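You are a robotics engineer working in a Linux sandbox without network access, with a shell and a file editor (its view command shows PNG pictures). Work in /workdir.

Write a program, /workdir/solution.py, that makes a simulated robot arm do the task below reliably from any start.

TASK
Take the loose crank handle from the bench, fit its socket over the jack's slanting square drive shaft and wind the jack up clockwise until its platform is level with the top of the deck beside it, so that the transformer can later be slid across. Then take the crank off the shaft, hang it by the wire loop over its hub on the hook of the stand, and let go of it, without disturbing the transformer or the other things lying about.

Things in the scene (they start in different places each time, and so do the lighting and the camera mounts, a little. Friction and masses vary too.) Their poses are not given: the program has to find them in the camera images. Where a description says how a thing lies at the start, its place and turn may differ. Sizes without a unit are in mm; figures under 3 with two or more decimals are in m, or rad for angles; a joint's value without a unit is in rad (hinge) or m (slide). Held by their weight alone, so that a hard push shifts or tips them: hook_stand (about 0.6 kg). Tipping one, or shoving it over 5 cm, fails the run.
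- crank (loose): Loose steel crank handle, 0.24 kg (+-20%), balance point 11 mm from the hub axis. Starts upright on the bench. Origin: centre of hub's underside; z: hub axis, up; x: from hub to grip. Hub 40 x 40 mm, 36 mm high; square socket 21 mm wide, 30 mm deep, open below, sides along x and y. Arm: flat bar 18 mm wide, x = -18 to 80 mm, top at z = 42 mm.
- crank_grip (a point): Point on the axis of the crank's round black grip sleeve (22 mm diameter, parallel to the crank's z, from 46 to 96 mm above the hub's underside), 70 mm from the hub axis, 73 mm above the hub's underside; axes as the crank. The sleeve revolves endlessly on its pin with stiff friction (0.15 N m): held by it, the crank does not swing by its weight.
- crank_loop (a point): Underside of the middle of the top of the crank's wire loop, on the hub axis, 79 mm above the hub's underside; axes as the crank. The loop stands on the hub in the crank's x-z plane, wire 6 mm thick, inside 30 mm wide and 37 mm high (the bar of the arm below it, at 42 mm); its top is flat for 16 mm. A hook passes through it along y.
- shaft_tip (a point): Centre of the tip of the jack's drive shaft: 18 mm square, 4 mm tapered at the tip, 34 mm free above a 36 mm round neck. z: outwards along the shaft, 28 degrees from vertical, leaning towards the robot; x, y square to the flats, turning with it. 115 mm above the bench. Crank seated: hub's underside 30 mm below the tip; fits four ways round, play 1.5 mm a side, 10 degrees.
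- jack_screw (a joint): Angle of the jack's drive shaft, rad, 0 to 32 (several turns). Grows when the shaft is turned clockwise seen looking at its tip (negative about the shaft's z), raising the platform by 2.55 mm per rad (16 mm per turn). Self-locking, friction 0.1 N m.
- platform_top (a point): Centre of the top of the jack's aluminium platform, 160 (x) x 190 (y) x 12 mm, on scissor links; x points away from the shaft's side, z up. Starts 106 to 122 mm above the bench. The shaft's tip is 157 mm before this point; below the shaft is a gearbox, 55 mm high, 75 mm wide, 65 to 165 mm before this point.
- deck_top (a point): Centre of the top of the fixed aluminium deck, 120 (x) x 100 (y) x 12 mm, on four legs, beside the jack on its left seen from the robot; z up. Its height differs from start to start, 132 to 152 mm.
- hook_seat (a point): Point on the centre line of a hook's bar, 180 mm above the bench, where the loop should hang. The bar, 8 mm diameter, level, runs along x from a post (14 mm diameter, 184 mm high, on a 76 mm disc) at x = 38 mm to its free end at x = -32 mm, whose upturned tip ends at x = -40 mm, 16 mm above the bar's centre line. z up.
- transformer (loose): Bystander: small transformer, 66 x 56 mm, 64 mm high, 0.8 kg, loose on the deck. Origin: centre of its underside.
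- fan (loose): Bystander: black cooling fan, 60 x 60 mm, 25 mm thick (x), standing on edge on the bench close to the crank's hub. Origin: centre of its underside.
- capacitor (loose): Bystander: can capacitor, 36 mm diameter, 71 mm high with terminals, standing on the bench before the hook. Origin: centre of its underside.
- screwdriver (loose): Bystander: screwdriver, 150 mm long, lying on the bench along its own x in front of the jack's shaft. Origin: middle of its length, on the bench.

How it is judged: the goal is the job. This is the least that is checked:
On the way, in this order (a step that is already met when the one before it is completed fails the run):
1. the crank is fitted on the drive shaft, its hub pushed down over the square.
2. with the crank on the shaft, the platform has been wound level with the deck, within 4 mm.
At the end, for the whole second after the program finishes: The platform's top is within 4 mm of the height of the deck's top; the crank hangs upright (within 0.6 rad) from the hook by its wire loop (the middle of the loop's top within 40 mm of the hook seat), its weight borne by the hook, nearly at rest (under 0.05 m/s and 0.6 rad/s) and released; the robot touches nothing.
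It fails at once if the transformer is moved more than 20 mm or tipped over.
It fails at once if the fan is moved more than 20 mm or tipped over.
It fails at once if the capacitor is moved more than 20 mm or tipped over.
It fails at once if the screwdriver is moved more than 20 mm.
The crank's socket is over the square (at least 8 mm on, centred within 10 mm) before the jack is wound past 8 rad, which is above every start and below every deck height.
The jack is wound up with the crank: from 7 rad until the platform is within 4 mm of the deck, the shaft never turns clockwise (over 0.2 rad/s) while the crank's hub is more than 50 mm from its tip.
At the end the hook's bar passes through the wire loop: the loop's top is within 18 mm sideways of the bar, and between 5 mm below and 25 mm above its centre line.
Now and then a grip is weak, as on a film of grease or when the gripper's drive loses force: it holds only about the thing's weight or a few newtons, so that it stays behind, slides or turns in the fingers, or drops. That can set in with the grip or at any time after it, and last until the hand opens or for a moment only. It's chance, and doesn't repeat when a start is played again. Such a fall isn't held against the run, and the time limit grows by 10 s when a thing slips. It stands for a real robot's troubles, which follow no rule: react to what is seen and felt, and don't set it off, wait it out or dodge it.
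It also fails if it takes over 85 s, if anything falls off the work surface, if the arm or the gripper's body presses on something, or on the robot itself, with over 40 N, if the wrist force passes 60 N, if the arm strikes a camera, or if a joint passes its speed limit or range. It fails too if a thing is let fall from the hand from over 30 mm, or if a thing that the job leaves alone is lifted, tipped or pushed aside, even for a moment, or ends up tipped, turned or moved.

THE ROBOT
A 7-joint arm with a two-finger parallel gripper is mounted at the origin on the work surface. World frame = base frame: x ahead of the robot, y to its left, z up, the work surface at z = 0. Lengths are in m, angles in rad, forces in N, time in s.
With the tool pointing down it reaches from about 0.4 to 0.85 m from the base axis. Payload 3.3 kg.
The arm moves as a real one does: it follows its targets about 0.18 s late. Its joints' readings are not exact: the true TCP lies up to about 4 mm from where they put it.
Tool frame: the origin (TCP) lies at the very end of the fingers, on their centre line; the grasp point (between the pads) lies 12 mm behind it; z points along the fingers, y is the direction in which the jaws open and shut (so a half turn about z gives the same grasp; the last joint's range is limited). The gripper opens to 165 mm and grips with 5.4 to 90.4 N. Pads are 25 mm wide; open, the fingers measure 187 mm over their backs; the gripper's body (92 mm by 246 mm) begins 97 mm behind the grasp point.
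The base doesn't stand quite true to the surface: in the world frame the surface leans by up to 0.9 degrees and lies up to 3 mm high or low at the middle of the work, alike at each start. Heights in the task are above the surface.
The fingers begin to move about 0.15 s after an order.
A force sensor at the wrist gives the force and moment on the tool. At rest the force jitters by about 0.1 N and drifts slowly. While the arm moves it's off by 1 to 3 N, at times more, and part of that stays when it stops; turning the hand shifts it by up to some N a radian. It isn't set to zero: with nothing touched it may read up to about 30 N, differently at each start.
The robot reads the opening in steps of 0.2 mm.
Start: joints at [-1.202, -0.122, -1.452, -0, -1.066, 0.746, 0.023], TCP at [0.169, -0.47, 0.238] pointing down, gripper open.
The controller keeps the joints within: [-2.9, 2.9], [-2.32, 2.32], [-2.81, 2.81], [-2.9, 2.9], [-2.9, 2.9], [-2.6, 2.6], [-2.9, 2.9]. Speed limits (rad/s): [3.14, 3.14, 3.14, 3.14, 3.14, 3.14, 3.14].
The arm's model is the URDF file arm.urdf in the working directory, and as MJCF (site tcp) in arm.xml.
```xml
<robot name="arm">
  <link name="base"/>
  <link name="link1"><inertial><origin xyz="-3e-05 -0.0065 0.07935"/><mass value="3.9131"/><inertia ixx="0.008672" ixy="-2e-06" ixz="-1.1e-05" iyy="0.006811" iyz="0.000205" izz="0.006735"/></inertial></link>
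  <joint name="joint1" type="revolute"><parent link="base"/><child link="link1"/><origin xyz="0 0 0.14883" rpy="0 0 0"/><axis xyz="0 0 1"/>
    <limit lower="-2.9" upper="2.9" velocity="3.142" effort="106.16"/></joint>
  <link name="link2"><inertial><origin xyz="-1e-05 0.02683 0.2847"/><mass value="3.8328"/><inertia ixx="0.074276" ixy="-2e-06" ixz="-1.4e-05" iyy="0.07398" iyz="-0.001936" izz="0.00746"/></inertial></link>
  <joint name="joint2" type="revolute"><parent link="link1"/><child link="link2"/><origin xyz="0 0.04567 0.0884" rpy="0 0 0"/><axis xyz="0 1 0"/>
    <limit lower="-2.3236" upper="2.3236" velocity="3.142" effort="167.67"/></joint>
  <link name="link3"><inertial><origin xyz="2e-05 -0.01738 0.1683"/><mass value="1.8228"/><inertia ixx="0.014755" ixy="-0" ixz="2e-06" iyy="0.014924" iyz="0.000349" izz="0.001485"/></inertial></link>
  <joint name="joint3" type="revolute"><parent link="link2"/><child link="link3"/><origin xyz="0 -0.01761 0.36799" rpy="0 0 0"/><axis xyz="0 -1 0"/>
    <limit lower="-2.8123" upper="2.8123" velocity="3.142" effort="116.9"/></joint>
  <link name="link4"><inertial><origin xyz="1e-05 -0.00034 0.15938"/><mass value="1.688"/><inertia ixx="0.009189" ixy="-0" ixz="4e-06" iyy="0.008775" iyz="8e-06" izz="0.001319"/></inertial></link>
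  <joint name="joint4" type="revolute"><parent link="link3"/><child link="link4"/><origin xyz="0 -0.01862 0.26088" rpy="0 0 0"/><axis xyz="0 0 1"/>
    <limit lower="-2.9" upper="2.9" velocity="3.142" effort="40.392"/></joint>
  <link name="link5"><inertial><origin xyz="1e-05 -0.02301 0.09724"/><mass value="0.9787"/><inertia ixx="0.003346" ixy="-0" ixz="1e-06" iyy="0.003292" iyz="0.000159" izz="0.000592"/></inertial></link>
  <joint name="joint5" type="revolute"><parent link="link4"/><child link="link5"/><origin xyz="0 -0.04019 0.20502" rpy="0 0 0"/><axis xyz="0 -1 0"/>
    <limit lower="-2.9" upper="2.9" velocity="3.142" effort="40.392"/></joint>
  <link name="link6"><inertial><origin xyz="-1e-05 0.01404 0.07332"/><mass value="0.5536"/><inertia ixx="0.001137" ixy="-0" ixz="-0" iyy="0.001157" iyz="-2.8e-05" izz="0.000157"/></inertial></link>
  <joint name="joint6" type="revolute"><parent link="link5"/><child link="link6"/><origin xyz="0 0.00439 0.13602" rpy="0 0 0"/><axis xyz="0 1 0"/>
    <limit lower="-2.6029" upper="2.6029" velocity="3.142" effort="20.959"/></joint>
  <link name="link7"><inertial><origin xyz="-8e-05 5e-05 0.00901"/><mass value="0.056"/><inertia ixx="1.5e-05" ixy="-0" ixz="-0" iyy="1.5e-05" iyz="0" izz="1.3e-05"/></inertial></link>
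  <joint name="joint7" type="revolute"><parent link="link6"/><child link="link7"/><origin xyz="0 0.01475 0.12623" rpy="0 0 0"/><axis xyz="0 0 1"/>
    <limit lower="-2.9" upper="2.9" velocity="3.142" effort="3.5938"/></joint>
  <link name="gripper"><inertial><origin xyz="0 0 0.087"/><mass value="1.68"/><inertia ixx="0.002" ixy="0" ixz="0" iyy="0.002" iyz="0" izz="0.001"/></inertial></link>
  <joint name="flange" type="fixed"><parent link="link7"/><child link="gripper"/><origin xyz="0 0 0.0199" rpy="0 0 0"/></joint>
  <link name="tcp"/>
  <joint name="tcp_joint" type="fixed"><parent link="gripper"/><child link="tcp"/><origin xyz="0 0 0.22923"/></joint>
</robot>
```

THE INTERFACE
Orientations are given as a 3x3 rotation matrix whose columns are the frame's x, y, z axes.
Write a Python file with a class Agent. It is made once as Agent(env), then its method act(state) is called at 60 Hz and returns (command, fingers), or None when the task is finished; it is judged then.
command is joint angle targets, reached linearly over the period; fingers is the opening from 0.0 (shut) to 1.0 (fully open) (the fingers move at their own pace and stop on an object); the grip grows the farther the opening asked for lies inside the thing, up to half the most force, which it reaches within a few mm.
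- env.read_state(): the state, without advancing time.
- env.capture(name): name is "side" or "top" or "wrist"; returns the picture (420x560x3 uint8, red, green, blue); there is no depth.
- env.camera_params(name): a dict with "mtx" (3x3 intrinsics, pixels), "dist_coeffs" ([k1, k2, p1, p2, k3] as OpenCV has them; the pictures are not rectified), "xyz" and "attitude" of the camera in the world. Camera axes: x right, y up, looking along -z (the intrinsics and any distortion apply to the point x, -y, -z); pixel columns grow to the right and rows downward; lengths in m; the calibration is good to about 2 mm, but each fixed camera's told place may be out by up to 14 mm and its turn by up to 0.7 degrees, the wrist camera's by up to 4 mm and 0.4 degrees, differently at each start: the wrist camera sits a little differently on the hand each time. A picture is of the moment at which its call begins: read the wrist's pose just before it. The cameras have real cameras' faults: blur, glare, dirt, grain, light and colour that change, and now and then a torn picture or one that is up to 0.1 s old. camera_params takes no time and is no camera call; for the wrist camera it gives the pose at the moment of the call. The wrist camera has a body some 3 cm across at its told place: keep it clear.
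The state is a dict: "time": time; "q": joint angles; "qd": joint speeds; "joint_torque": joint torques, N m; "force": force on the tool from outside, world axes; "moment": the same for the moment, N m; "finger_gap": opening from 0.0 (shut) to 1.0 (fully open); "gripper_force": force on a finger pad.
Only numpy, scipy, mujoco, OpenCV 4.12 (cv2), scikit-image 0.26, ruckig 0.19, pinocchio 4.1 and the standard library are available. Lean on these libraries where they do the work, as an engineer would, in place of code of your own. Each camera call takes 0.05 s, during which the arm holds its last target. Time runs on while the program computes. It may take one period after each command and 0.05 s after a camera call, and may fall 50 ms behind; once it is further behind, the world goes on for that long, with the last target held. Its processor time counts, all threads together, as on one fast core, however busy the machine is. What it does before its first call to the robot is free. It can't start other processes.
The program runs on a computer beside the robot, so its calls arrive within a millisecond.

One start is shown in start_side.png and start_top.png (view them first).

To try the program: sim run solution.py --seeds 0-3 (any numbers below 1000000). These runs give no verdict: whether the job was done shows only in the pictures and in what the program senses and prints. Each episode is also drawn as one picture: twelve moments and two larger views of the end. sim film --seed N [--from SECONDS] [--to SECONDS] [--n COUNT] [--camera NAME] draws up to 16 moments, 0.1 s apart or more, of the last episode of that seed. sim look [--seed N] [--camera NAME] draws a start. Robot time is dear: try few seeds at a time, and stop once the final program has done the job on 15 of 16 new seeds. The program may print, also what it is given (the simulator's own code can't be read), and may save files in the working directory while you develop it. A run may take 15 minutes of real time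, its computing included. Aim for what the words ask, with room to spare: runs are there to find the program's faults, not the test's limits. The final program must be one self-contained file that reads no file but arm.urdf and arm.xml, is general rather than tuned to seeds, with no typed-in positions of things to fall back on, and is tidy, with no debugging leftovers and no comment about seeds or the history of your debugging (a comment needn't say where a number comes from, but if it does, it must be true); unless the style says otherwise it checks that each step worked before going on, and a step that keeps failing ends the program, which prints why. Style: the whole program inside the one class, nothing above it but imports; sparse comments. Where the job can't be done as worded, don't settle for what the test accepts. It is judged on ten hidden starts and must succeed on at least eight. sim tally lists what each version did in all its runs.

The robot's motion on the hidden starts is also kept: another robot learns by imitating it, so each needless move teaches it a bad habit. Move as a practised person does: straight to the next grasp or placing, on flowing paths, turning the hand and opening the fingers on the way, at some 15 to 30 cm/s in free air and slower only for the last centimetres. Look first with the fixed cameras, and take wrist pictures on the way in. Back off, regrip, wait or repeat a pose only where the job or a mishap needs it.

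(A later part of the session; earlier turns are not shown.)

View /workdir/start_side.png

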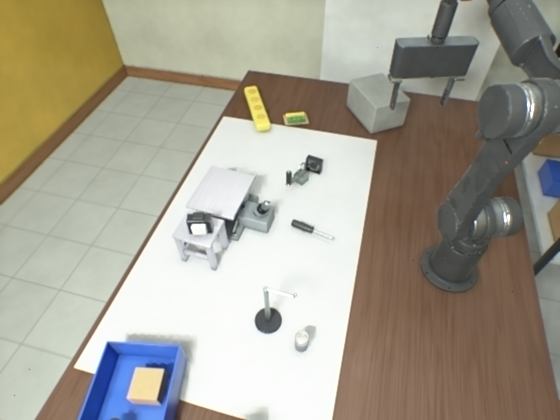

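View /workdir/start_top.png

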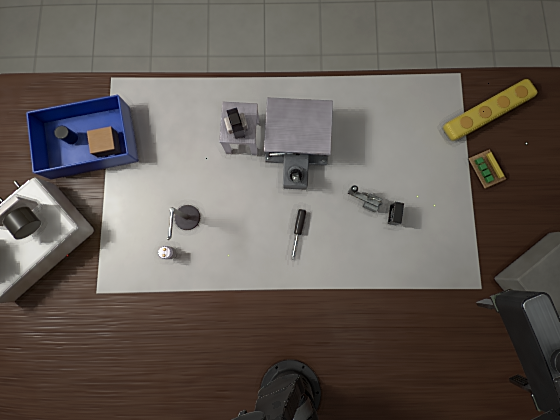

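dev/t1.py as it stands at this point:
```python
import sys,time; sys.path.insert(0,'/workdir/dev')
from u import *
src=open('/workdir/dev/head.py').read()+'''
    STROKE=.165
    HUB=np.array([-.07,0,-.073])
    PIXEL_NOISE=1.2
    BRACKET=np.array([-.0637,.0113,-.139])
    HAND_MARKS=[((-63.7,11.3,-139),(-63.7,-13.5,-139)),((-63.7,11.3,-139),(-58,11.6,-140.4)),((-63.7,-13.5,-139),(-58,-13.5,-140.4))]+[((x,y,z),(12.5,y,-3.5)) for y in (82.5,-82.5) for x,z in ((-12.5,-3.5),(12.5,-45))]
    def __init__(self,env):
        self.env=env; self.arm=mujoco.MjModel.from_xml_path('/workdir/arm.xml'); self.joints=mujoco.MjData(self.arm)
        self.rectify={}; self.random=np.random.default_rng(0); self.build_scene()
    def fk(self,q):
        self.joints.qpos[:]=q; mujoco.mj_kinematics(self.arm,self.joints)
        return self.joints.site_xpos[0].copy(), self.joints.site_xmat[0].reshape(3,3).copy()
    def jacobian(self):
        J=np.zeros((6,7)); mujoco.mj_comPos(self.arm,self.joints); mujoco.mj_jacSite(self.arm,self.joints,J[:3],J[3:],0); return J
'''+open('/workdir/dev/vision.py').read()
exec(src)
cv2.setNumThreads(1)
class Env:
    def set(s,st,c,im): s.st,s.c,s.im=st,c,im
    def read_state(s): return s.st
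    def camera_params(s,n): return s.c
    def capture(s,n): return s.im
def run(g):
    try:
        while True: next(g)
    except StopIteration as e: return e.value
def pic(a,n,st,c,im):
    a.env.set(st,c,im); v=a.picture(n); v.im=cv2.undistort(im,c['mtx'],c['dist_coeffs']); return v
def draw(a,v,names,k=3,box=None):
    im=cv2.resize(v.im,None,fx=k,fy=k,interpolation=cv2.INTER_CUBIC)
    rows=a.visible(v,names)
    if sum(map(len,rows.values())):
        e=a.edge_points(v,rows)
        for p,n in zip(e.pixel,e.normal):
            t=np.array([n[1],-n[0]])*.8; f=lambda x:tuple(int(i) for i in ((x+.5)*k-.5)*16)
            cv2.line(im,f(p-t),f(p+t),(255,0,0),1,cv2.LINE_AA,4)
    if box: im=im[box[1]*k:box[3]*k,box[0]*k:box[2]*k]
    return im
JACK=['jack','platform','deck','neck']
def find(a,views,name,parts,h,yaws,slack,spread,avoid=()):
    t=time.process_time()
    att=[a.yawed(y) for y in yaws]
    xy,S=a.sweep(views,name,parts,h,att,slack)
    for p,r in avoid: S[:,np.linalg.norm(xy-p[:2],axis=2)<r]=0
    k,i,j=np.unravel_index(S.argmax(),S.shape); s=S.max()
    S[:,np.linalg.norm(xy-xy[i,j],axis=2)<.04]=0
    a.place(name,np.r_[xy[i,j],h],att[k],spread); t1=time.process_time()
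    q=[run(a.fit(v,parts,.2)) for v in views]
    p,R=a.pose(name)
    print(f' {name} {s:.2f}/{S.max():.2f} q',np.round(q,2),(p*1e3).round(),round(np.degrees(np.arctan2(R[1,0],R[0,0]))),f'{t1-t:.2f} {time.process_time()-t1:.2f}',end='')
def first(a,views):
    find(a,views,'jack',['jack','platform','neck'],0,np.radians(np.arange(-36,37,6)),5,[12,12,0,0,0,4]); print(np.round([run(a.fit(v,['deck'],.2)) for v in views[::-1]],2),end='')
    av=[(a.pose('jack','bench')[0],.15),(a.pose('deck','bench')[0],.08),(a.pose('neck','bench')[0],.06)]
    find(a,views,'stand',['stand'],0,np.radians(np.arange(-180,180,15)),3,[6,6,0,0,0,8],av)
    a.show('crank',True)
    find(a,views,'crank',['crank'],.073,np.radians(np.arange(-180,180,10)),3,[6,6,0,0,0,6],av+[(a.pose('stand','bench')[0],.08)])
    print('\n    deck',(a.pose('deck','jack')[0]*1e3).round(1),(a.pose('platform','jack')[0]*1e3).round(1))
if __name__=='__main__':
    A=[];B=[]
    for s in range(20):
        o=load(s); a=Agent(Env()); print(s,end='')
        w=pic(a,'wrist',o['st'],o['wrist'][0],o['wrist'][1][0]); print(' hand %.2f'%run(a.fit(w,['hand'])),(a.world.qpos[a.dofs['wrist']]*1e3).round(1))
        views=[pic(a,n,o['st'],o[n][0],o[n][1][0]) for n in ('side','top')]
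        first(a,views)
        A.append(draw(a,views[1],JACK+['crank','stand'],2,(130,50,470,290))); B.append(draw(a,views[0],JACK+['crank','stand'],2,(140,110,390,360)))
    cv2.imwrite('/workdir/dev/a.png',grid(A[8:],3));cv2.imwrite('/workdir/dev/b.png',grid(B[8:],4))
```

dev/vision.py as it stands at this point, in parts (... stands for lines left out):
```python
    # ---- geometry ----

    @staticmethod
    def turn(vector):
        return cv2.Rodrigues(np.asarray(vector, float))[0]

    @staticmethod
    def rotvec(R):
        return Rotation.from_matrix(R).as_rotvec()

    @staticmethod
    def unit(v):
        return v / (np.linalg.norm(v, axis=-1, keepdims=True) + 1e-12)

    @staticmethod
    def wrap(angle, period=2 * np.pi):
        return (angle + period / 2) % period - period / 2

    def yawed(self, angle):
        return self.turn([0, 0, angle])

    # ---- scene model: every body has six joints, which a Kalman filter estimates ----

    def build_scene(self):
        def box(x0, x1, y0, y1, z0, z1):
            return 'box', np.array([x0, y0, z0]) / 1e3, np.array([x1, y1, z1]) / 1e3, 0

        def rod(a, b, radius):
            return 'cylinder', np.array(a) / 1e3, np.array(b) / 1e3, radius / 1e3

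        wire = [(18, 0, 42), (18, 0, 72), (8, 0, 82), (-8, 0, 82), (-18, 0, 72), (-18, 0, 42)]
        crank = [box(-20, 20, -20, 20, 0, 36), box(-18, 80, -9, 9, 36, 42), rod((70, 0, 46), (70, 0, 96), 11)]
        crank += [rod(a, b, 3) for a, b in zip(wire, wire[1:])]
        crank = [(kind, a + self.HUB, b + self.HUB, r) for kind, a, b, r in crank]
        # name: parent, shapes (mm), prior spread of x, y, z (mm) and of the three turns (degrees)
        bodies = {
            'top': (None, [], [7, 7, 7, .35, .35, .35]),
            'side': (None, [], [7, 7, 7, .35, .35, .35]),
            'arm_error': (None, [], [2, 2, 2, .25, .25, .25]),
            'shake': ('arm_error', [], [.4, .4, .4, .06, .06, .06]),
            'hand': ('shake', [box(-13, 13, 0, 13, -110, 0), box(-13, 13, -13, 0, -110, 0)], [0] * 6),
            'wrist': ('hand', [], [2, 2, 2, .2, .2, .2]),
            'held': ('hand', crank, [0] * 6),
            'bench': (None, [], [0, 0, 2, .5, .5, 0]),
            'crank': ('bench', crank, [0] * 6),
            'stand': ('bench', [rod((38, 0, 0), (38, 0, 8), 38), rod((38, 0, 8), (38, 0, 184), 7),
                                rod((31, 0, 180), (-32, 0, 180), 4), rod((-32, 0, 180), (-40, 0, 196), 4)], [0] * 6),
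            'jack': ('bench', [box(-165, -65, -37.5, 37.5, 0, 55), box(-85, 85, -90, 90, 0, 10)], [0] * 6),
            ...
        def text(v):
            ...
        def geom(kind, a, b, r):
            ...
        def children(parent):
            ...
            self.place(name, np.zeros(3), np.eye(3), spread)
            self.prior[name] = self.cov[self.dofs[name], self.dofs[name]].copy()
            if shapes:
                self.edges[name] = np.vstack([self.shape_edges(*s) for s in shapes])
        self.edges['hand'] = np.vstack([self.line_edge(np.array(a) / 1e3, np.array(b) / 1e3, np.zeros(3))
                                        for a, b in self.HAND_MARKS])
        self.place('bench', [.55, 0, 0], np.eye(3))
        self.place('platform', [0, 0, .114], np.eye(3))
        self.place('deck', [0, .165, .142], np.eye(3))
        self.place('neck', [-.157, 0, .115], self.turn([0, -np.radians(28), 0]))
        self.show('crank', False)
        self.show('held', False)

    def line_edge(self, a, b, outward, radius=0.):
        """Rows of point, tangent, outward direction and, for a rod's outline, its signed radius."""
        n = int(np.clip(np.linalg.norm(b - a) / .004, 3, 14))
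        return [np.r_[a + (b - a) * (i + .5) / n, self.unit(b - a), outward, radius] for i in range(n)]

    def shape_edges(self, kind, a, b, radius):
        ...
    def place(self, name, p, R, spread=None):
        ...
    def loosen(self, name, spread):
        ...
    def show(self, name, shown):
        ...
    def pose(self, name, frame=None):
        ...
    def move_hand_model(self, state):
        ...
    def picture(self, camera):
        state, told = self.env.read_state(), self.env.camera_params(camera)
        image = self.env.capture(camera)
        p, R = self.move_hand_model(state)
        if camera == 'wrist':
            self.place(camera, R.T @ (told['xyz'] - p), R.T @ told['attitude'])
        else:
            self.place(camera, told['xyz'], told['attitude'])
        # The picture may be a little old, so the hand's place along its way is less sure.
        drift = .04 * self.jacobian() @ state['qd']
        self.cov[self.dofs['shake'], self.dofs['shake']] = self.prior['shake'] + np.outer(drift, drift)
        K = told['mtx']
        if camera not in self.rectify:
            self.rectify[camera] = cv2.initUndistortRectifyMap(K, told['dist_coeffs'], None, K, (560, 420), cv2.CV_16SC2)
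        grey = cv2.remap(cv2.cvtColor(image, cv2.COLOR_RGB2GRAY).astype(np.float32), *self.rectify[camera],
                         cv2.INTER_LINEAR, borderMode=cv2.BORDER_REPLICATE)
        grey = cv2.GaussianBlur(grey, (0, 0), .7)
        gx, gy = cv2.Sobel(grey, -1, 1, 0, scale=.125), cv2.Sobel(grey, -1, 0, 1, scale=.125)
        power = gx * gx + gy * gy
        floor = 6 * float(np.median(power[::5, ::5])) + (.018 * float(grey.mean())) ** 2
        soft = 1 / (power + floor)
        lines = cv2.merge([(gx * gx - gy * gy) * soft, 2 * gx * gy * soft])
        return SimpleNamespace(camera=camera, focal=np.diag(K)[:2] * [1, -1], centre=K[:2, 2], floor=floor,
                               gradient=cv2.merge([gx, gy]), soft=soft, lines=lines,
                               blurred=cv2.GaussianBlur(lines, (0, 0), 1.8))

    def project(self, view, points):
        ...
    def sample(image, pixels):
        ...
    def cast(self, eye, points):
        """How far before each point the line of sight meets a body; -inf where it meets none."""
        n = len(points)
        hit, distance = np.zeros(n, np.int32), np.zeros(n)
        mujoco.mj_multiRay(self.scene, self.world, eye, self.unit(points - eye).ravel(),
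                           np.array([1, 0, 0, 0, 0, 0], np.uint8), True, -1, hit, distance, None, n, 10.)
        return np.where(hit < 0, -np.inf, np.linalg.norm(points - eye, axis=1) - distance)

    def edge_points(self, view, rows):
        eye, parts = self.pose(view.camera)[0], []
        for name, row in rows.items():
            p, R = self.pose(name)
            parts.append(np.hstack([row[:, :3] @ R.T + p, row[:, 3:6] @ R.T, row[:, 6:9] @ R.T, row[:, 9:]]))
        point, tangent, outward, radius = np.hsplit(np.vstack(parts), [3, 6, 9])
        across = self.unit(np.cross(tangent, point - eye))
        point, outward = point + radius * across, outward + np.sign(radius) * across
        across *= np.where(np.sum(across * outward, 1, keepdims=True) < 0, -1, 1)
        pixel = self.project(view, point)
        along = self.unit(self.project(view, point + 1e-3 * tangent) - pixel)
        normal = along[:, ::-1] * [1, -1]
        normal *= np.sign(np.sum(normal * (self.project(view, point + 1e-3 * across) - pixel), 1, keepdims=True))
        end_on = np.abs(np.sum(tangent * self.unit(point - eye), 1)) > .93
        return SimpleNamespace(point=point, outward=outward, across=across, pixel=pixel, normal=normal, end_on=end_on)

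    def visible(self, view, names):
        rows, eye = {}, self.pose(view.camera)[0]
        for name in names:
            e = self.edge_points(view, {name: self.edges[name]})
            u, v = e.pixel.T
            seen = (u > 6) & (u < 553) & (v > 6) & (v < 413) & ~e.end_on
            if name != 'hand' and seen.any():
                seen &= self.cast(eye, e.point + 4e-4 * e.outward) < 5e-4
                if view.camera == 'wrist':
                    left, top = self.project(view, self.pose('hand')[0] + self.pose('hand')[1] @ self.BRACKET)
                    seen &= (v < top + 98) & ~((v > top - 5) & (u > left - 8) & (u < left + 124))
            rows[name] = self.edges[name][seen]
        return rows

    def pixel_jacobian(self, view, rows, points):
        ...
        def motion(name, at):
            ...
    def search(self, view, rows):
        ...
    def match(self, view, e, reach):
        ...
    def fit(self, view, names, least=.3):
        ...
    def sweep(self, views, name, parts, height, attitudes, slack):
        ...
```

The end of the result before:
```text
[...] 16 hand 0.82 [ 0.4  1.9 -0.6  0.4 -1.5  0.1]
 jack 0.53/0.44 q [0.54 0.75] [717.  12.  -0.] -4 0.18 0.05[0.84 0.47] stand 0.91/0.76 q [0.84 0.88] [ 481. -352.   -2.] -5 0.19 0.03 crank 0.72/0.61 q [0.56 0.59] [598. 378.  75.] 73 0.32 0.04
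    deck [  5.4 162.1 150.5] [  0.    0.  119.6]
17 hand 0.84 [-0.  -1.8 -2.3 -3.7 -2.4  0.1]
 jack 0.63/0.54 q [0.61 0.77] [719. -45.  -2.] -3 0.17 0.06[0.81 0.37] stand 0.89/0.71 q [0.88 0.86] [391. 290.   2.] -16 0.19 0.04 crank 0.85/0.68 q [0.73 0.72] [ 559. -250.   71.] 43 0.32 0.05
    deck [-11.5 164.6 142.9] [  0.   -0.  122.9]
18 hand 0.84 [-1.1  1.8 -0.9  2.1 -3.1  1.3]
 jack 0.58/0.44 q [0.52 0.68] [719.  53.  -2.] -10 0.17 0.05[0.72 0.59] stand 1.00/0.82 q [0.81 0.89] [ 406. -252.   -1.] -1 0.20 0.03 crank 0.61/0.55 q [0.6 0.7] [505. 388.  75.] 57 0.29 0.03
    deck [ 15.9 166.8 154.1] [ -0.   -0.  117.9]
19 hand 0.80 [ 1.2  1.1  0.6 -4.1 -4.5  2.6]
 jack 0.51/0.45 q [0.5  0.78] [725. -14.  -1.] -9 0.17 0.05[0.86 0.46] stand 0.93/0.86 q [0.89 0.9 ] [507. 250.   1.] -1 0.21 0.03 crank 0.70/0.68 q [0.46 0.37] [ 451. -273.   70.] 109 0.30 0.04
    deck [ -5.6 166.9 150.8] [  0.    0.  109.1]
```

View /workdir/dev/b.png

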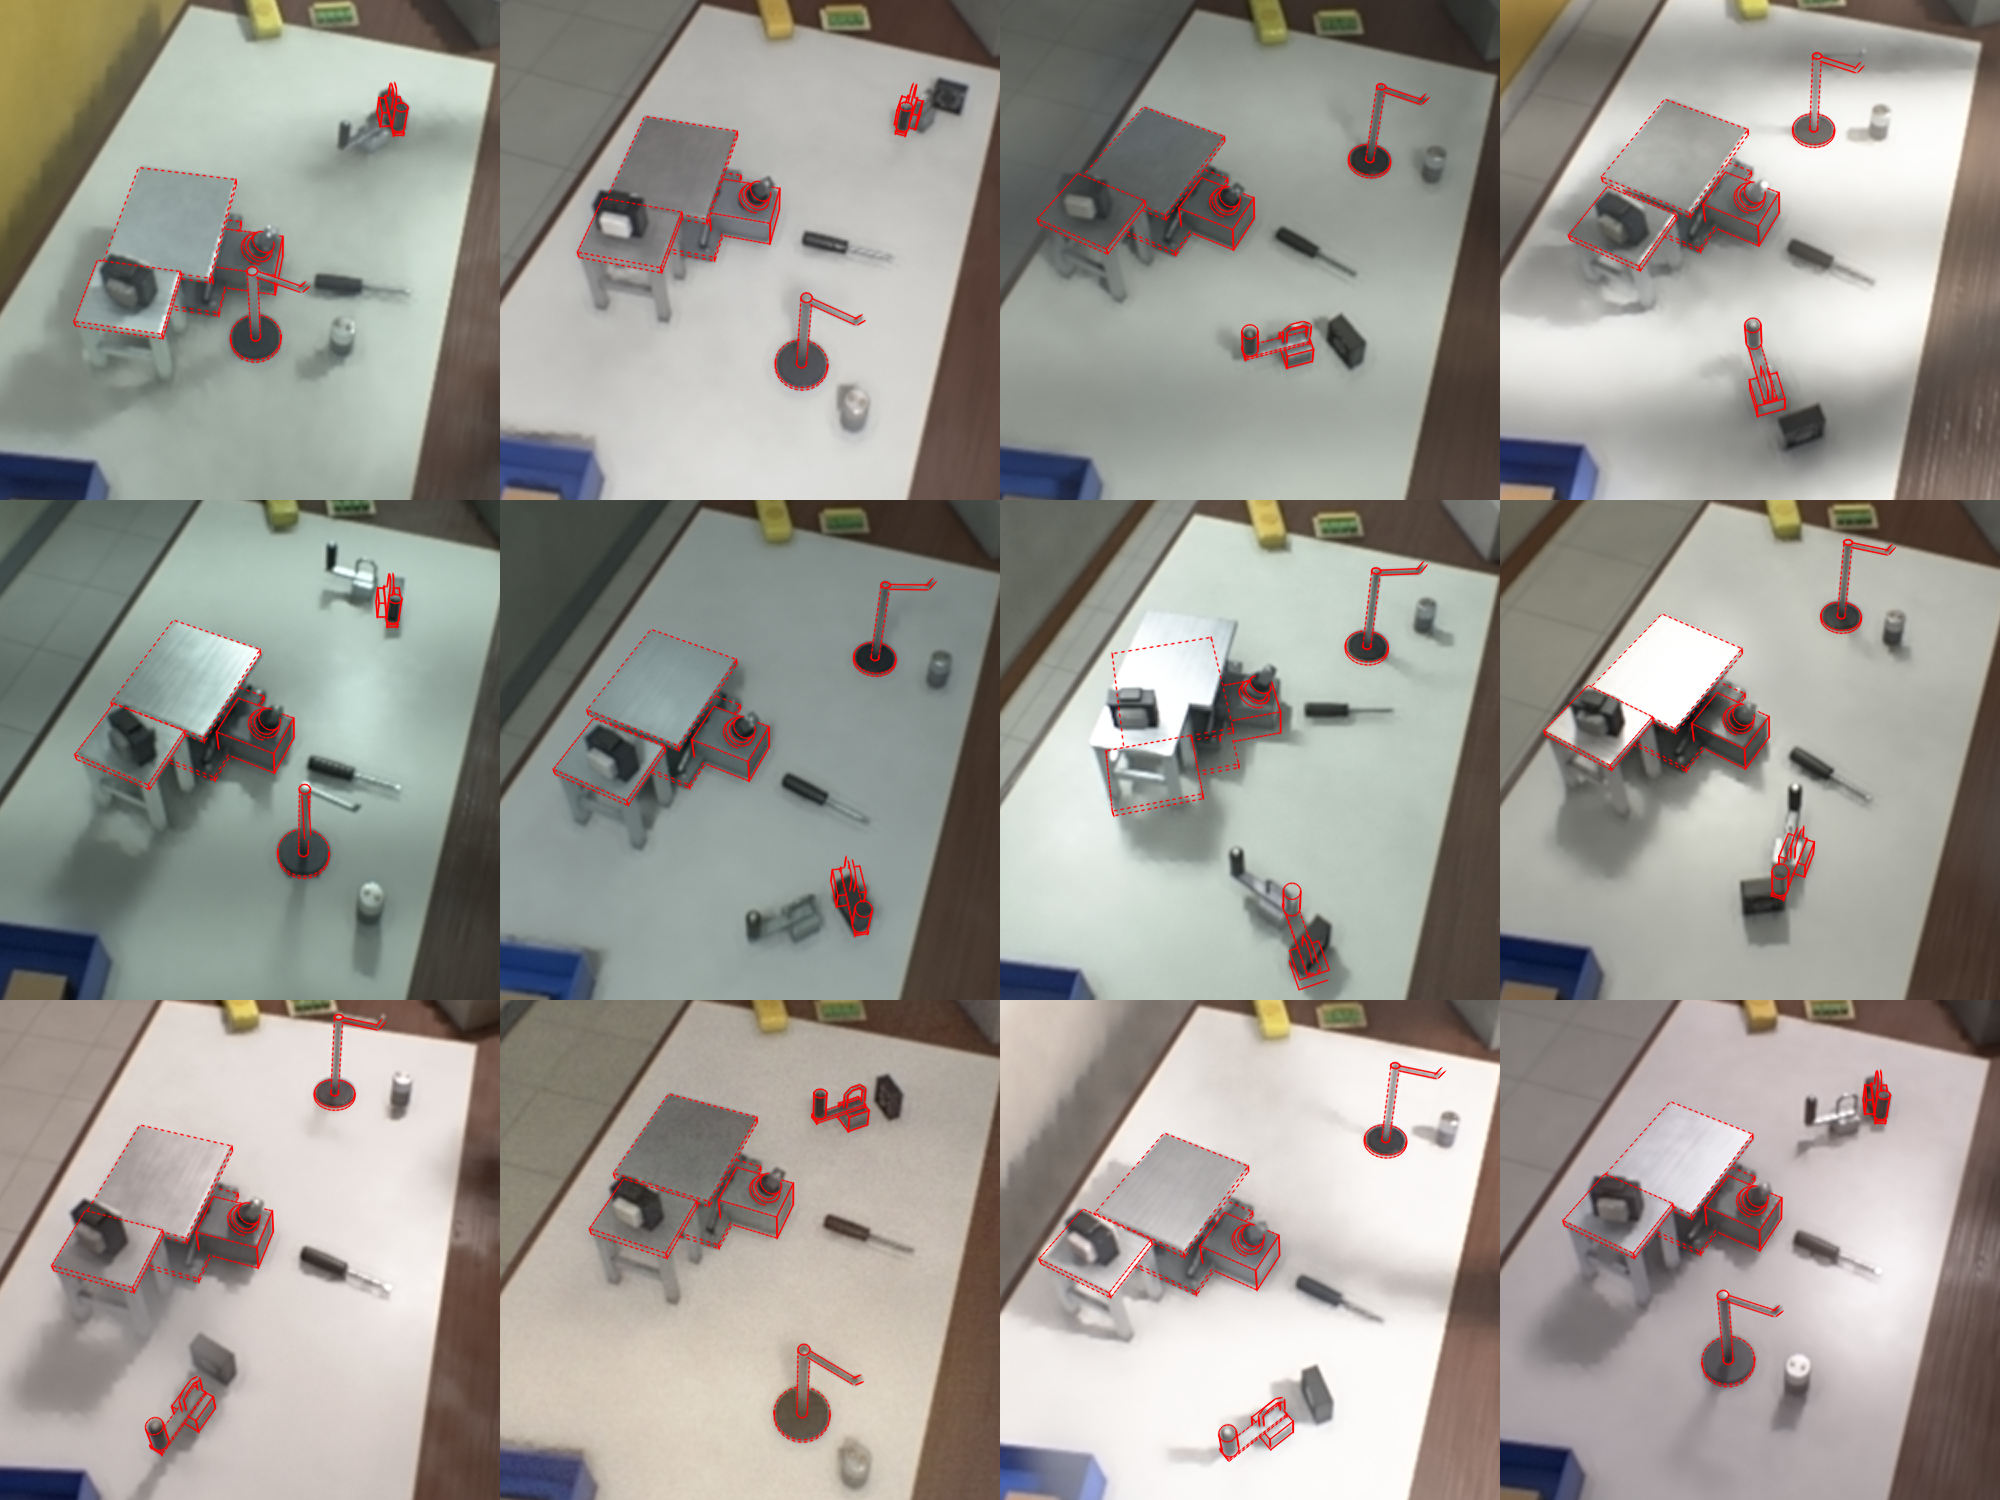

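```bash
cd /workdir && python - <<'E'
s=open('dev/vision.py').read()
a=s.index("    def edge_points"); b=s.index("    def visible")
s=s[:a]+'''    @staticmethod
    def posed(rows, p, R):
        turned = (rows[:, :9].reshape(-1, 3) @ np.swapaxes(R, -1, -2)).reshape(*R.shape[:-2], len(rows), 3, 3)
        return turned[..., 0, :] + np.expand_dims(p, -2), turned[..., 1, :], turned[..., 2, :], rows[:, 9:]

    def seen_edges(self, view, point, tangent, outward, radius):
        sight = self.unit(point - self.pose(view.camera)[0])
        across = self.unit(np.cross(tangent, sight))
        point, outward = point + radius * across, outward + np.sign(radius) * across
        facing, beside = np.sum(across * outward, -1), -np.sum(sight * outward, -1)
        across *= np.where(facing < 0, -1, 1)[..., None]
        pixel = self.project(view, point)
        normal = self.unit(self.project(view, point + 1e-3 * tangent) - pixel)[..., ::-1] * [1, -1]
        normal *= np.sign(np.sum(normal * (self.project(view, point + 1e-3 * across) - pixel), -1, keepdims=True))
        front = (beside > -np.abs(facing)) & (np.abs(np.sum(tangent * sight, -1)) < .93)
        return SimpleNamespace(point=point, outward=outward, pixel=pixel, normal=normal, front=front,
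                               outline=front & (beside < np.abs(facing)))

    def edge_points(self, view, rows):
        parts = [self.posed(row, *self.pose(name)) for name, row in rows.items()]
        return self.seen_edges(view, *map(np.vstack, zip(*parts)))

'''+s[b:]
s=s.replace("& (v < 413) & ~e.end_on","& (v < 413) & (e.front | (name == 'hand'))")
s=s.replace("seen &= self.cast(eye, e.point + 4e-4 * e.outward) < 5e-4","seen[seen] = self.cast(eye, (e.point + 4e-4 * e.outward)[seen]) < 5e-4")
a=s.index("    def sweep")
s=s[:a]+'''    def sweep(self, views, core, height, attitudes, slack):
        """Places on the bench, best first, where the outline of a dark shape shows in the pictures."""
        cell, margin, corner, shape = .004, 20, np.array([-.27, -.48]), (150, 240)
        origin, axes = self.pose('bench')
        total = np.zeros((len(attitudes), *shape), np.float32)
        for view in views:
            eye, R = self.pose(view.camera)
            lens = np.c_[np.diag([*view.focal, 1])[:, :2], -np.r_[view.centre, 1]] @ R.T
            layers = {}
            for k, attitude in enumerate(attitudes):
                e = self.seen_edges(view, *self.posed(core, origin + [0, 0, height], attitude))
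                score = np.zeros(shape, np.float32)
                cells = np.round((e.point[e.outline] - origin) @ axes / cell).astype(int)
                for (i, j, level), normal in zip(cells, e.normal[e.outline] / len(cells)):
                    if level not in layers:
                        first = origin + axes @ np.r_[corner - margin * cell, level * cell] - eye
                        layers[level] = cv2.split(cv2.warpPerspective(
                            view.slope, lens @ np.c_[axes[:, 1] * cell, axes[:, 0] * cell, first],
                            (shape[1] + 2 * margin, shape[0] + 2 * margin), flags=cv2.INTER_LINEAR | cv2.WARP_INVERSE_MAP))
                    for layer, weight in zip(layers[level], normal):
                        score = cv2.scaleAdd(layer[margin + i:, margin + j:][:shape[0], :shape[1]], weight, score)
                total[k] += cv2.dilate(score, np.ones((slack, slack))) + .3 * score
        best = cv2.GaussianBlur(total.max(0), (0, 0), .7)
        peaks = np.argwhere(best == cv2.dilate(best, np.ones((7, 7))))
        return [np.r_[corner + cell * ij, height] for ij in peaks[np.argsort(-best[tuple(peaks.T)])]]

    def likeness(self, view, rows, p, attitudes, reach):
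        """How well the edges show at each attitude, allowing a common shift of a few pixels."""
        e = self.seen_edges(view, *self.posed(rows, p, attitudes))
        nx, ny = e.normal[..., 0], e.normal[..., 1]
        wanted = np.stack([nx * nx - ny * ny, 2 * nx * ny], -1) * (e.front / e.front.sum(1, keepdims=True))[..., None]
        pixel, wanted = e.pixel.astype(np.float32), wanted.astype(np.float32)
        steps = np.arange(-reach, reach + .1, 1, dtype=np.float32)
        return np.max([np.einsum('anc,anc->a', self.sample(view.lines, pixel + shift), wanted)
                       for shift in np.array(list(itertools.product(steps, steps)))], 0)

    def edges_of(self, names, count):
        """Some edges of these bodies, in the frame of the first."""
        parts = [np.hstack(self.posed(self.edges[name], *self.pose(name, names[0]))) for name in names]
        rows = np.vstack(parts)
        return rows[np.linspace(0, len(rows) - 1, min(count, len(rows))).astype(int)]

    def find(self, views, names, places, attitudes, spread, reach):
        """Try a thing at the given places and attitudes, and keep the try that fits the pictures best."""
        origin, axes = self.pose('bench')
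        rows = self.edges_of(names, 130)
        scores = np.array([sum(self.likeness(view, rows, origin + axes @ p, axes @ attitudes, reach) for view in views)
                           for p in places])
        before, tries = (self.world.qpos.copy(), self.cov.copy()), []
        for i in np.argsort(-scores.max(1))[:3]:
            if scores[i].max() < .75 * scores.max():
                break
            self.world.qpos[:], self.cov = before[0], before[1].copy()
            self.place(names[0], places[i], attitudes[scores[i].argmax()], spread)
            share = 0.
            for view in views:
                share += (yield from self.fit(view, names)) / len(views)
            tries.append((share, i, self.world.qpos.copy(), self.cov))
        share, i, self.world.qpos[:], self.cov = max(tries, key=lambda t: t[0])
        self.place(names[0], places[i], attitudes[scores[i].argmax()])
        self.dbg = (i, np.sort(scores.max(1))[::-1][:3].round(2), [round(t[0], 2) for t in tries])
        return share
'''
s=s.replace("gradient=cv2.merge([gx, gy]), soft=soft, lines=lines,","gradient=gradient, slope=gradient * np.sqrt(soft)[..., None], lines=lines,")
s=s.replace("        return SimpleNamespace(camera=camera","        gradient = cv2.merge([gx, gy])\n        return SimpleNamespace(camera=camera")
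s=s.replace("""            'stand': ('bench', [rod((38, 0, 0), (38, 0, 8), 38), rod((38, 0, 8), (38, 0, 184), 7),
                                rod((31, 0, 180), (-32, 0, 180), 4), rod((-32, 0, 180), (-40, 0, 196), 4)], [0] * 6),
            'jack': ('bench', [box(-165, -65, -37.5, 37.5, 0, 55), box(-85, 85, -90, 90, 0, 10)], [0] * 6),""",
"""            'stand': ('bench', [rod((0, 0, 0), (0, 0, 8), 38), rod((0, 0, 8), (0, 0, 184), 7)], [0] * 6),
            'hook': ('stand', [rod((31, 0, 0), (-32, 0, 0), 4), rod((-32, 0, 0), (-40, 0, 16), 4)], [0] * 6),
            'jack': ('bench', [box(-50, 50, -37.5, 37.5, 0, 55), box(30, 200, -90, 90, 0, 10)], [0] * 6),""")
s=s.replace("[0, 0, .114]","[.115, 0, .114]").replace("[0, .165, .142]","[.115, .165, .142]").replace("[-.157, 0, .115]","[-.042, 0, .115]")
s=s.replace("        self.show('crank', False)\n","        self.place('hook', [-.038, 0, .18], np.eye(3))\n        self.cores = {name: np.array(self.shape_edges(*bodies[name][1][i]))\n                      for name, i in (('jack', 0), ('stand', 0), ('crank', 2))}\n        self.show('crank', False)\n")
open('dev/vision.py','w').write(s)
s=open('dev/t1.py').read()
a=s.index("def find(");b=s.index("if __name__")
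s=s[:a]+'''def rep(a,name,q,t):
    p,R=a.pose(name); print(f'  {name} {q:.2f}',a.dbg,(p*1e3).round(),round(np.degrees(np.arctan2(R[1,0],R[0,0]))),f'{time.process_time()-t:.2f}')
def yaws(a,lo,hi,st): return np.array([a.yawed(y) for y in np.radians(np.arange(lo,hi,st))])
def first(a,views):
    t=time.process_time(); a.show('stand',0);a.show('hook',0)
    pl=a.sweep(views,a.cores['jack'],0,yaws(a,-15,16,15),5)[:5]
    rep(a,'jack',run(a.find(views,['jack','platform','neck'],pl,yaws(a,-40,41,2.5),[10,10,0,0,0,3],3)),t)
    q=[run(a.fit(v,['deck'],.2)) for v in views[::-1]]
    print('    deck',np.round(q,2),(a.pose('deck','jack')[0]*1e3).round(1),(a.pose('platform','jack')[0]*1e3).round(1))
    av=[(a.pose('platform','bench')[0],.14),(a.pose('deck','bench')[0],.09),(a.pose('jack','bench')[0],.08)]
    ok=lambda P:[p for p in P[:60] if all(np.linalg.norm((p-c)[:2])>r for c,r in av)]
    t=time.process_time(); a.show('stand',1);a.show('hook',1)
    pl=ok(a.sweep(views,a.cores['stand'],0,yaws(a,0,1,15),3))[:4]
    q=run(a.find(views,['stand'],pl,yaws(a,0,1,15),[5,5,0,0,0,0],2))
    att=yaws(a,-180,180,4); rows=a.edges_of(['stand','hook'],999)[len(a.edges['stand']):]
    sc=sum(a.likeness(v,rows,a.pose('stand')[0],a.pose('bench')[1]@att,0) for v in views)
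    k=sc.argmax(); a.place('stand',a.scene.body('stand').pos,att[k]); 
    rep(a,'stand',q,t); print('    hook',np.round([sc[k],np.roll(sc,-k)[4:-4].max()],2))
    av.append((a.pose('stand','bench')[0],.06))
    t=time.process_time(); a.show('crank',True)
    pl=ok(a.sweep(views,a.cores['crank'],.073,yaws(a,0,1,15),3))[:10]
    rep(a,'crank',run(a.find(views,['crank'],pl,yaws(a,-180,180,7.5),[4,4,0,0,0,4],1)),t)
'''+s[b:].replace("['crank','stand']","['crank','stand','hook']")
open('dev/t1.py','w').write(s)
E
OMP_NUM_THREADS=1 OPENBLAS_NUM_THREADS=1 python dev/t1.py
```

```text
0 hand 0.70 [-1.7  1.3 -0.2  0.3 -3.9 -0.6]
  jack 0.64 (np.int64(2), array([0.84, 0.69, 0.38], dtype=float32), [0.64, 0.61]) [613.  47.  -2.] -11 0.22
    deck [0.74 0.35] [130.7 169.8 146.9] [115.   -0.  112.6]
  stand 0.80 (np.int64(0), array([1.45, 0.65, 0.44], dtype=float32), [0.8]) [450. 298.   2.] -8 0.05
    hook [1.52 0.62]
  crank 0.69 (np.int64(0), array([0.77, 0.42, 0.4 ], dtype=float32), [0.69]) [ 497. -135.   71.] 47 0.16
1 hand 0.86 [ 1.8  0.6  0.7  2.5 -4.4 -1.1]
  jack 0.74 (np.int64(0), array([0.84, 0.27, 0.25], dtype=float32), [0.74]) [644. -43.  -3.] 10 0.19
    deck [0.81 0.35] [105.7 167.1 153.6] [115.   -0.  107.4]
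  stand 0.85 (np.int64(0), array([1.49, 0.58, 0.46], dtype=float32), [0.85]) [ 527. -260.   -3.] -8 0.06
    hook [1.39 1.3 ]
  crank 0.64 (np.int64(0), array([0.78, 0.54, 0.48], dtype=float32), [0.64]) [587. 140.  72.] -33 0.17
2 hand 0.84 [-1.1  1.8  0.9 -2.5 -1.  -2.6]
  jack 0.66 (np.int64(1), array([0.74, 0.33, 0.21], dtype=float32), [0.66]) [622. -34.  -0.] -9 0.19
    deck [0.84 0.45] [118.1 167.4 142.8] [115.   -0.  119.1]
  stand 0.85 (np.int64(0), array([1.54, 0.54, 0.47], dtype=float32), [0.85]) [ 520. -261.   -2.] -80 0.05
    hook [1.11 0.69]
  crank 0.63 (np.int64(0), array([0.78, 0.49, 0.4 ], dtype=float32), [0.63]) [568. 297.  73.] -9 0.18
3 hand 0.59 [-1.2 -0.3 -1.8 -2.9 -4.5 -1.5]
  jack 0.70 (np.int64(0), array([0.82, 0.43, 0.4 ], dtype=float32), [0.7]) [626.   8.  -0.] 1 0.17
    deck [0.76 0.71] [ 96.8 166.5 146.2] [115.   0. 109.]
  stand 0.80 (np.int64(0), array([1.33, 0.55, 0.55], dtype=float32), [0.8]) [472. 285.  -2.] 16 0.05
    hook [1.57 0.65]
  crank 0.72 (np.int64(0), array([0.88, 0.5 , 0.43], dtype=float32), [0.72]) [ 560. -254.   74.] 38 0.16
4 hand 0.95 [-0.7 -2.   2.6  0.1 -2.8 -2.1]
  jack 0.55 (np.int64(0), array([0.64, 0.32, 0.31], dtype=float32), [0.55]) [662.  -7.  -0.] -8 0.19
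    deck [0.8  0.57] [125.9 161.4 146.3] [115.   -0.  117.9]
  stand 0.87 (np.int64(0), array([1.44, 0.58, 0.5 ], dtype=float32), [0.87]) [503. 260.   2.] -20 0.06
    hook [1.18 0.46]
  crank 0.69 (np.int64(0), array([0.79, 0.52, 0.44], dtype=float32), [0.69]) [ 551. -192.   70.] 73 0.20
5 hand 0.66 [-1.6 -3.1  0.7 -3.8 -2.3 -0.1]
  jack 0.59 (np.int64(0), array([0.82, 0.27, 0.22], dtype=float32), [0.59]) [637. -31.  -2.] -5 0.21
    deck [0.69 0.43] [ 96.9 163.1 145.5] [115.    0.  108.2]
  stand 0.89 (np.int64(0), array([1.54, 0.5 , 0.47], dtype=float32), [0.89]) [ 428. -243.   -1.] -80 0.07
    hook [0.99 0.68]
  crank 0.59 (np.int64(0), array([0.89, 0.53, 0.46], dtype=float32), [0.59]) [535. 343.  72.] 55 0.20
6 hand 0.80 [-1.8  0.1 -1.9  0.8 -3.3 -0.6]
  jack 0.66 (np.int64(0), array([0.74, 0.34, 0.24], dtype=float32), [0.66]) [620.  34.  -1.] -3 0.19
    deck [0.84 0.59] [132.3 170.1 150.5] [115.    0.  110.9]
  stand 0.86 (np.int64(0), array([1.5 , 0.55, 0.4 ], dtype=float32), [0.86]) [ 451. -269.    1.] 16 0.06
    hook [1.3  0.86]
  crank 0.57 (np.int64(0), array([0.65, 0.5 , 0.37], dtype=float32), [0.57, 0.25]) [560. 335.  73.] 45 0.24
7 hand 0.73 [ 0.9 -0.6 -0.   0.1 -0.5 -3.9]
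  jack 0.65 (np.int64(0), array([0.74, 0.52, 0.47], dtype=float32), [0.65]) [645.  55.  -1.] -6 0.17
    deck [0.77 0.48] [108.9 169.8 136.5] [115.   -0.  110.9]
  stand 0.84 (np.int64(0), array([1.45, 0.63, 0.36], dtype=float32), [0.84]) [ 516. -317.   -1.] 4 0.04
    hook [1.48 1.21]
  crank 0.68 (np.int64(0), array([0.8 , 0.58, 0.54], dtype=float32), [0.68]) [528. 276.  72.] -11 0.16
8 hand 0.89 [ 0.9  1.3  0.1 -2.3 -1.8  1.8]
  jack 0.70 (np.int64(0), array([0.84, 0.25, 0.24], dtype=float32), [0.7]) [586.  62.  -1.] 7 0.17
    deck [0.82 0.69] [129.4 164.7 149.7] [115.   -0.  113.1]
  stand 0.84 (np.int64(0), array([1.38, 0.52, 0.41], dtype=float32), [0.84]) [537. 175.   0.] -4 0.05
    hook [1.   0.51]
  crank 0.51 (np.int64(0), array([0.69, 0.61, 0.39], dtype=float32), [0.36, 0.51]) [ 500. -218.   72.] 50 0.20
9 hand 0.68 [-1.7 -0.1 -0.4 -2.2 -0.9 -1.3]
  jack 0.67 (np.int64(2), array([0.75, 0.33, 0.29], dtype=float32), [0.67]) [641.  -1.  -2.] 7 0.14
    deck [0.57 0.46] [124.1 170.4 147.9] [115.  -0. 114.]
  stand 0.78 (np.int64(0), array([1.33, 0.53, 0.47], dtype=float32), [0.78]) [468. 220.   0.] -8 0.05
    hook [1.22 0.68]
  crank 0.64 (np.int64(0), array([0.75, 0.37, 0.36], dtype=float32), [0.64]) [ 436. -268.   71.] 70 0.12
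10 hand 0.95 [ 1.4  0.7  2.8  1.5 -5.5 -1.3]
  jack 0.68 (np.int64(1), array([0.67, 0.62, 0.22], dtype=float32), [0.64, 0.68]) [670.  -9.  -3.] -8 0.17
    deck [0.86 0.31] [114.4 163.6 154.2] [115.    0.  110.2]
  stand 0.88 (np.int64(0), array([1.53, 0.58, 0.47], dtype=float32), [0.88]) [ 459. -232.   -2.] -8 0.04
    hook [1.5  0.87]
  crank 0.65 (np.int64(0), array([0.82, 0.47, 0.47], dtype=float32), [0.65]) [531. 226.  74.] 34 0.16
11 hand 0.84 [-1.2  1.9  2.1  1.1  0.5  0.1]
  jack 0.43 (np.int64(3), array([0.36, 0.26, 0.2 ], dtype=float32), [0.43]) [606.   5.  -1.] -10 0.17
    deck [0.55 0.48] [ 99.2 171.6 138.4] [115.   -0.  110.8]
  stand 0.70 (np.int64(0), array([1.27, 0.47, 0.37], dtype=float32), [0.7]) [ 544. -221.   -1.] 16 0.04
    hook [0.6  0.57]
  crank 0.57 (np.int64(0), array([0.68, 0.61, 0.34], dtype=float32), [0.57, 0.29]) [512. 240.  74.] -52 0.16
12 hand 0.75 [-0.  -1.3 -1.4  0.3 -3.3  0.4]
  jack 0.60 (np.int64(0), array([0.87, 0.31, 0.27], dtype=float32), [0.6]) [598.  64.  -1.] -7 0.16
    deck [0.86 0.52] [112.8 161.5 143.6] [115.  -0. 119.]
  stand 0.80 (np.int64(0), array([1.3 , 0.53, 0.41], dtype=float32), [0.8]) [463. 227.   2.] -12 0.04
    hook [1.35 0.89]
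  crank 0.72 (np.int64(0), array([0.94, 0.74, 0.51], dtype=float32), [0.72, 0.35]) [ 596. -349.   69.] -5 0.20
13 hand 0.64 [-2.4  0.  -2.1 -2.6 -0.5 -1.7]
  jack 0.66 (np.int64(0), array([0.83, 0.37, 0.36], dtype=float32), [0.66]) [628.  46.  -1.] -5 0.17
    deck [0.78 0.6 ] [ 99.7 171.2 148.1] [115.   -0.  119.4]
  stand 0.82 (np.int64(0), array([1.47, 0.55, 0.44], dtype=float32), [0.82]) [ 460. -236.   -0.] 20 0.06
    hook [1.1  0.97]
  crank 0.70 (np.int64(0), array([0.92, 0.51, 0.46], dtype=float32), [0.7]) [479. 340.  73.] 45 0.17
14 hand 0.68 [-1.6  1.  -0.2 -0.7 -3.6 -1.1]
  jack 0.64 (np.int64(1), array([0.69, 0.36, 0.27], dtype=float32), [0.64]) [636. -61.  -1.] 8 0.18
    deck [0.74 0.52] [118.1 167.8 153.7] [115.    0.  116.7]
  stand 0.80 (np.int64(0), array([1.35, 0.69, 0.48], dtype=float32), [0.8]) [ 480. -275.   -2.] 20 0.06
    hook [1.76 1.21]
  crank 0.71 (np.int64(0), array([0.85, 0.52, 0.45], dtype=float32), [0.71]) [534. 247.  73.] -18 0.17
15 hand 0.70 [ 2.3  0.9 -1.7 -2.3 -6.7  3.2]
  jack 0.59 (np.int64(0), array([0.76, 0.35, 0.33], dtype=float32), [0.59]) [643.  44.  -1.] -10 0.15
    deck [0.71 0.56] [119.2 161.6 146.9] [115.   -0.  116.6]
  stand 0.81 (np.int64(0), array([1.25, 0.72, 0.67], dtype=float32), [0.81]) [ 556. -297.   -2.] -72 0.05
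    hook [1.39 1.32]
  crank 0.69 (np.int64(0), array([0.95, 0.62, 0.58], dtype=float32), [0.69]) [495. 156.  73.] -78 0.14
16 hand 0.77 [ 0.4  2.  -0.7  0.  -1.2  0. ]
  jack 0.64 (np.int64(0), array([0.53, 0.5 , 0.27], dtype=float32), [0.64, 0.64]) [608.  18.  -0.] -4 0.21
    deck [0.85 0.44] [118.6 162.1 152.7] [115.    0.  120.3]
  stand 0.85 (np.int64(0), array([1.43, 0.56, 0.41], dtype=float32), [0.85]) [ 524. -356.   -2.] -4 0.05
    hook [1.35 0.97]
  crank 0.63 (np.int64(0), array([0.84, 0.52, 0.42], dtype=float32), [0.63]) [601. 375.  74.] 73 0.15
17 hand 0.84 [-0.  -1.8 -2.4 -3.7 -2.4  0.1]
  jack 0.70 (np.int64(1), array([0.77, 0.32, 0.28], dtype=float32), [0.7]) [604. -37.  -1.] -3 0.14
    deck [0.81 0.43] [103.  164.2 146.1] [115.   -0.  122.8]
  stand 0.85 (np.int64(0), array([1.44, 0.53, 0.4 ], dtype=float32), [0.85]) [428. 280.   1.] -16 0.04
    hook [1.42 0.5 ]
  crank 0.72 (np.int64(0), array([0.89, 0.53, 0.45], dtype=float32), [0.72]) [ 559. -248.   71.] 43 0.12
18 hand 0.84 [-1.1  1.8 -0.9  2.1 -3.1  1.3]
  jack 0.61 (np.int64(0), array([0.7 , 0.3 , 0.25], dtype=float32), [0.61]) [610.  72.  -1.] -10 0.12
    deck [0.72 0.56] [131.  168.1 148.7] [115.   -0.  118.6]
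  stand 0.84 (np.int64(0), array([1.48, 0.62, 0.26], dtype=float32), [0.84]) [ 448. -257.   -2.] 0 0.04
    hook [1.46 0.77]
  crank 0.61 (np.int64(0), array([0.69, 0.6 , 0.55], dtype=float32), [0.61, 0.38, 0.28]) [511. 388.  75.] 56 0.19
19 hand 0.77 [ 1.2  1.   0.6 -3.9 -4.6  2.6]
  jack 0.66 (np.int64(0), array([0.72, 0.42, 0.31], dtype=float32), [0.66]) [615.   5.  -1.] -10 0.16
    deck [0.87 0.45] [108.7 167.4 150.8] [115.   -0.  109.8]
  stand 0.88 (np.int64(0), array([1.46, 0.5 , 0.46], dtype=float32), [0.88]) [548. 252.   2.] -4 0.03
    hook [1.4  0.83]
  crank 0.64 (np.int64(0), array([0.84, 0.61, 0.56], dtype=float32), [0.64]) [ 571. -220.   70.] 38 0.12
```

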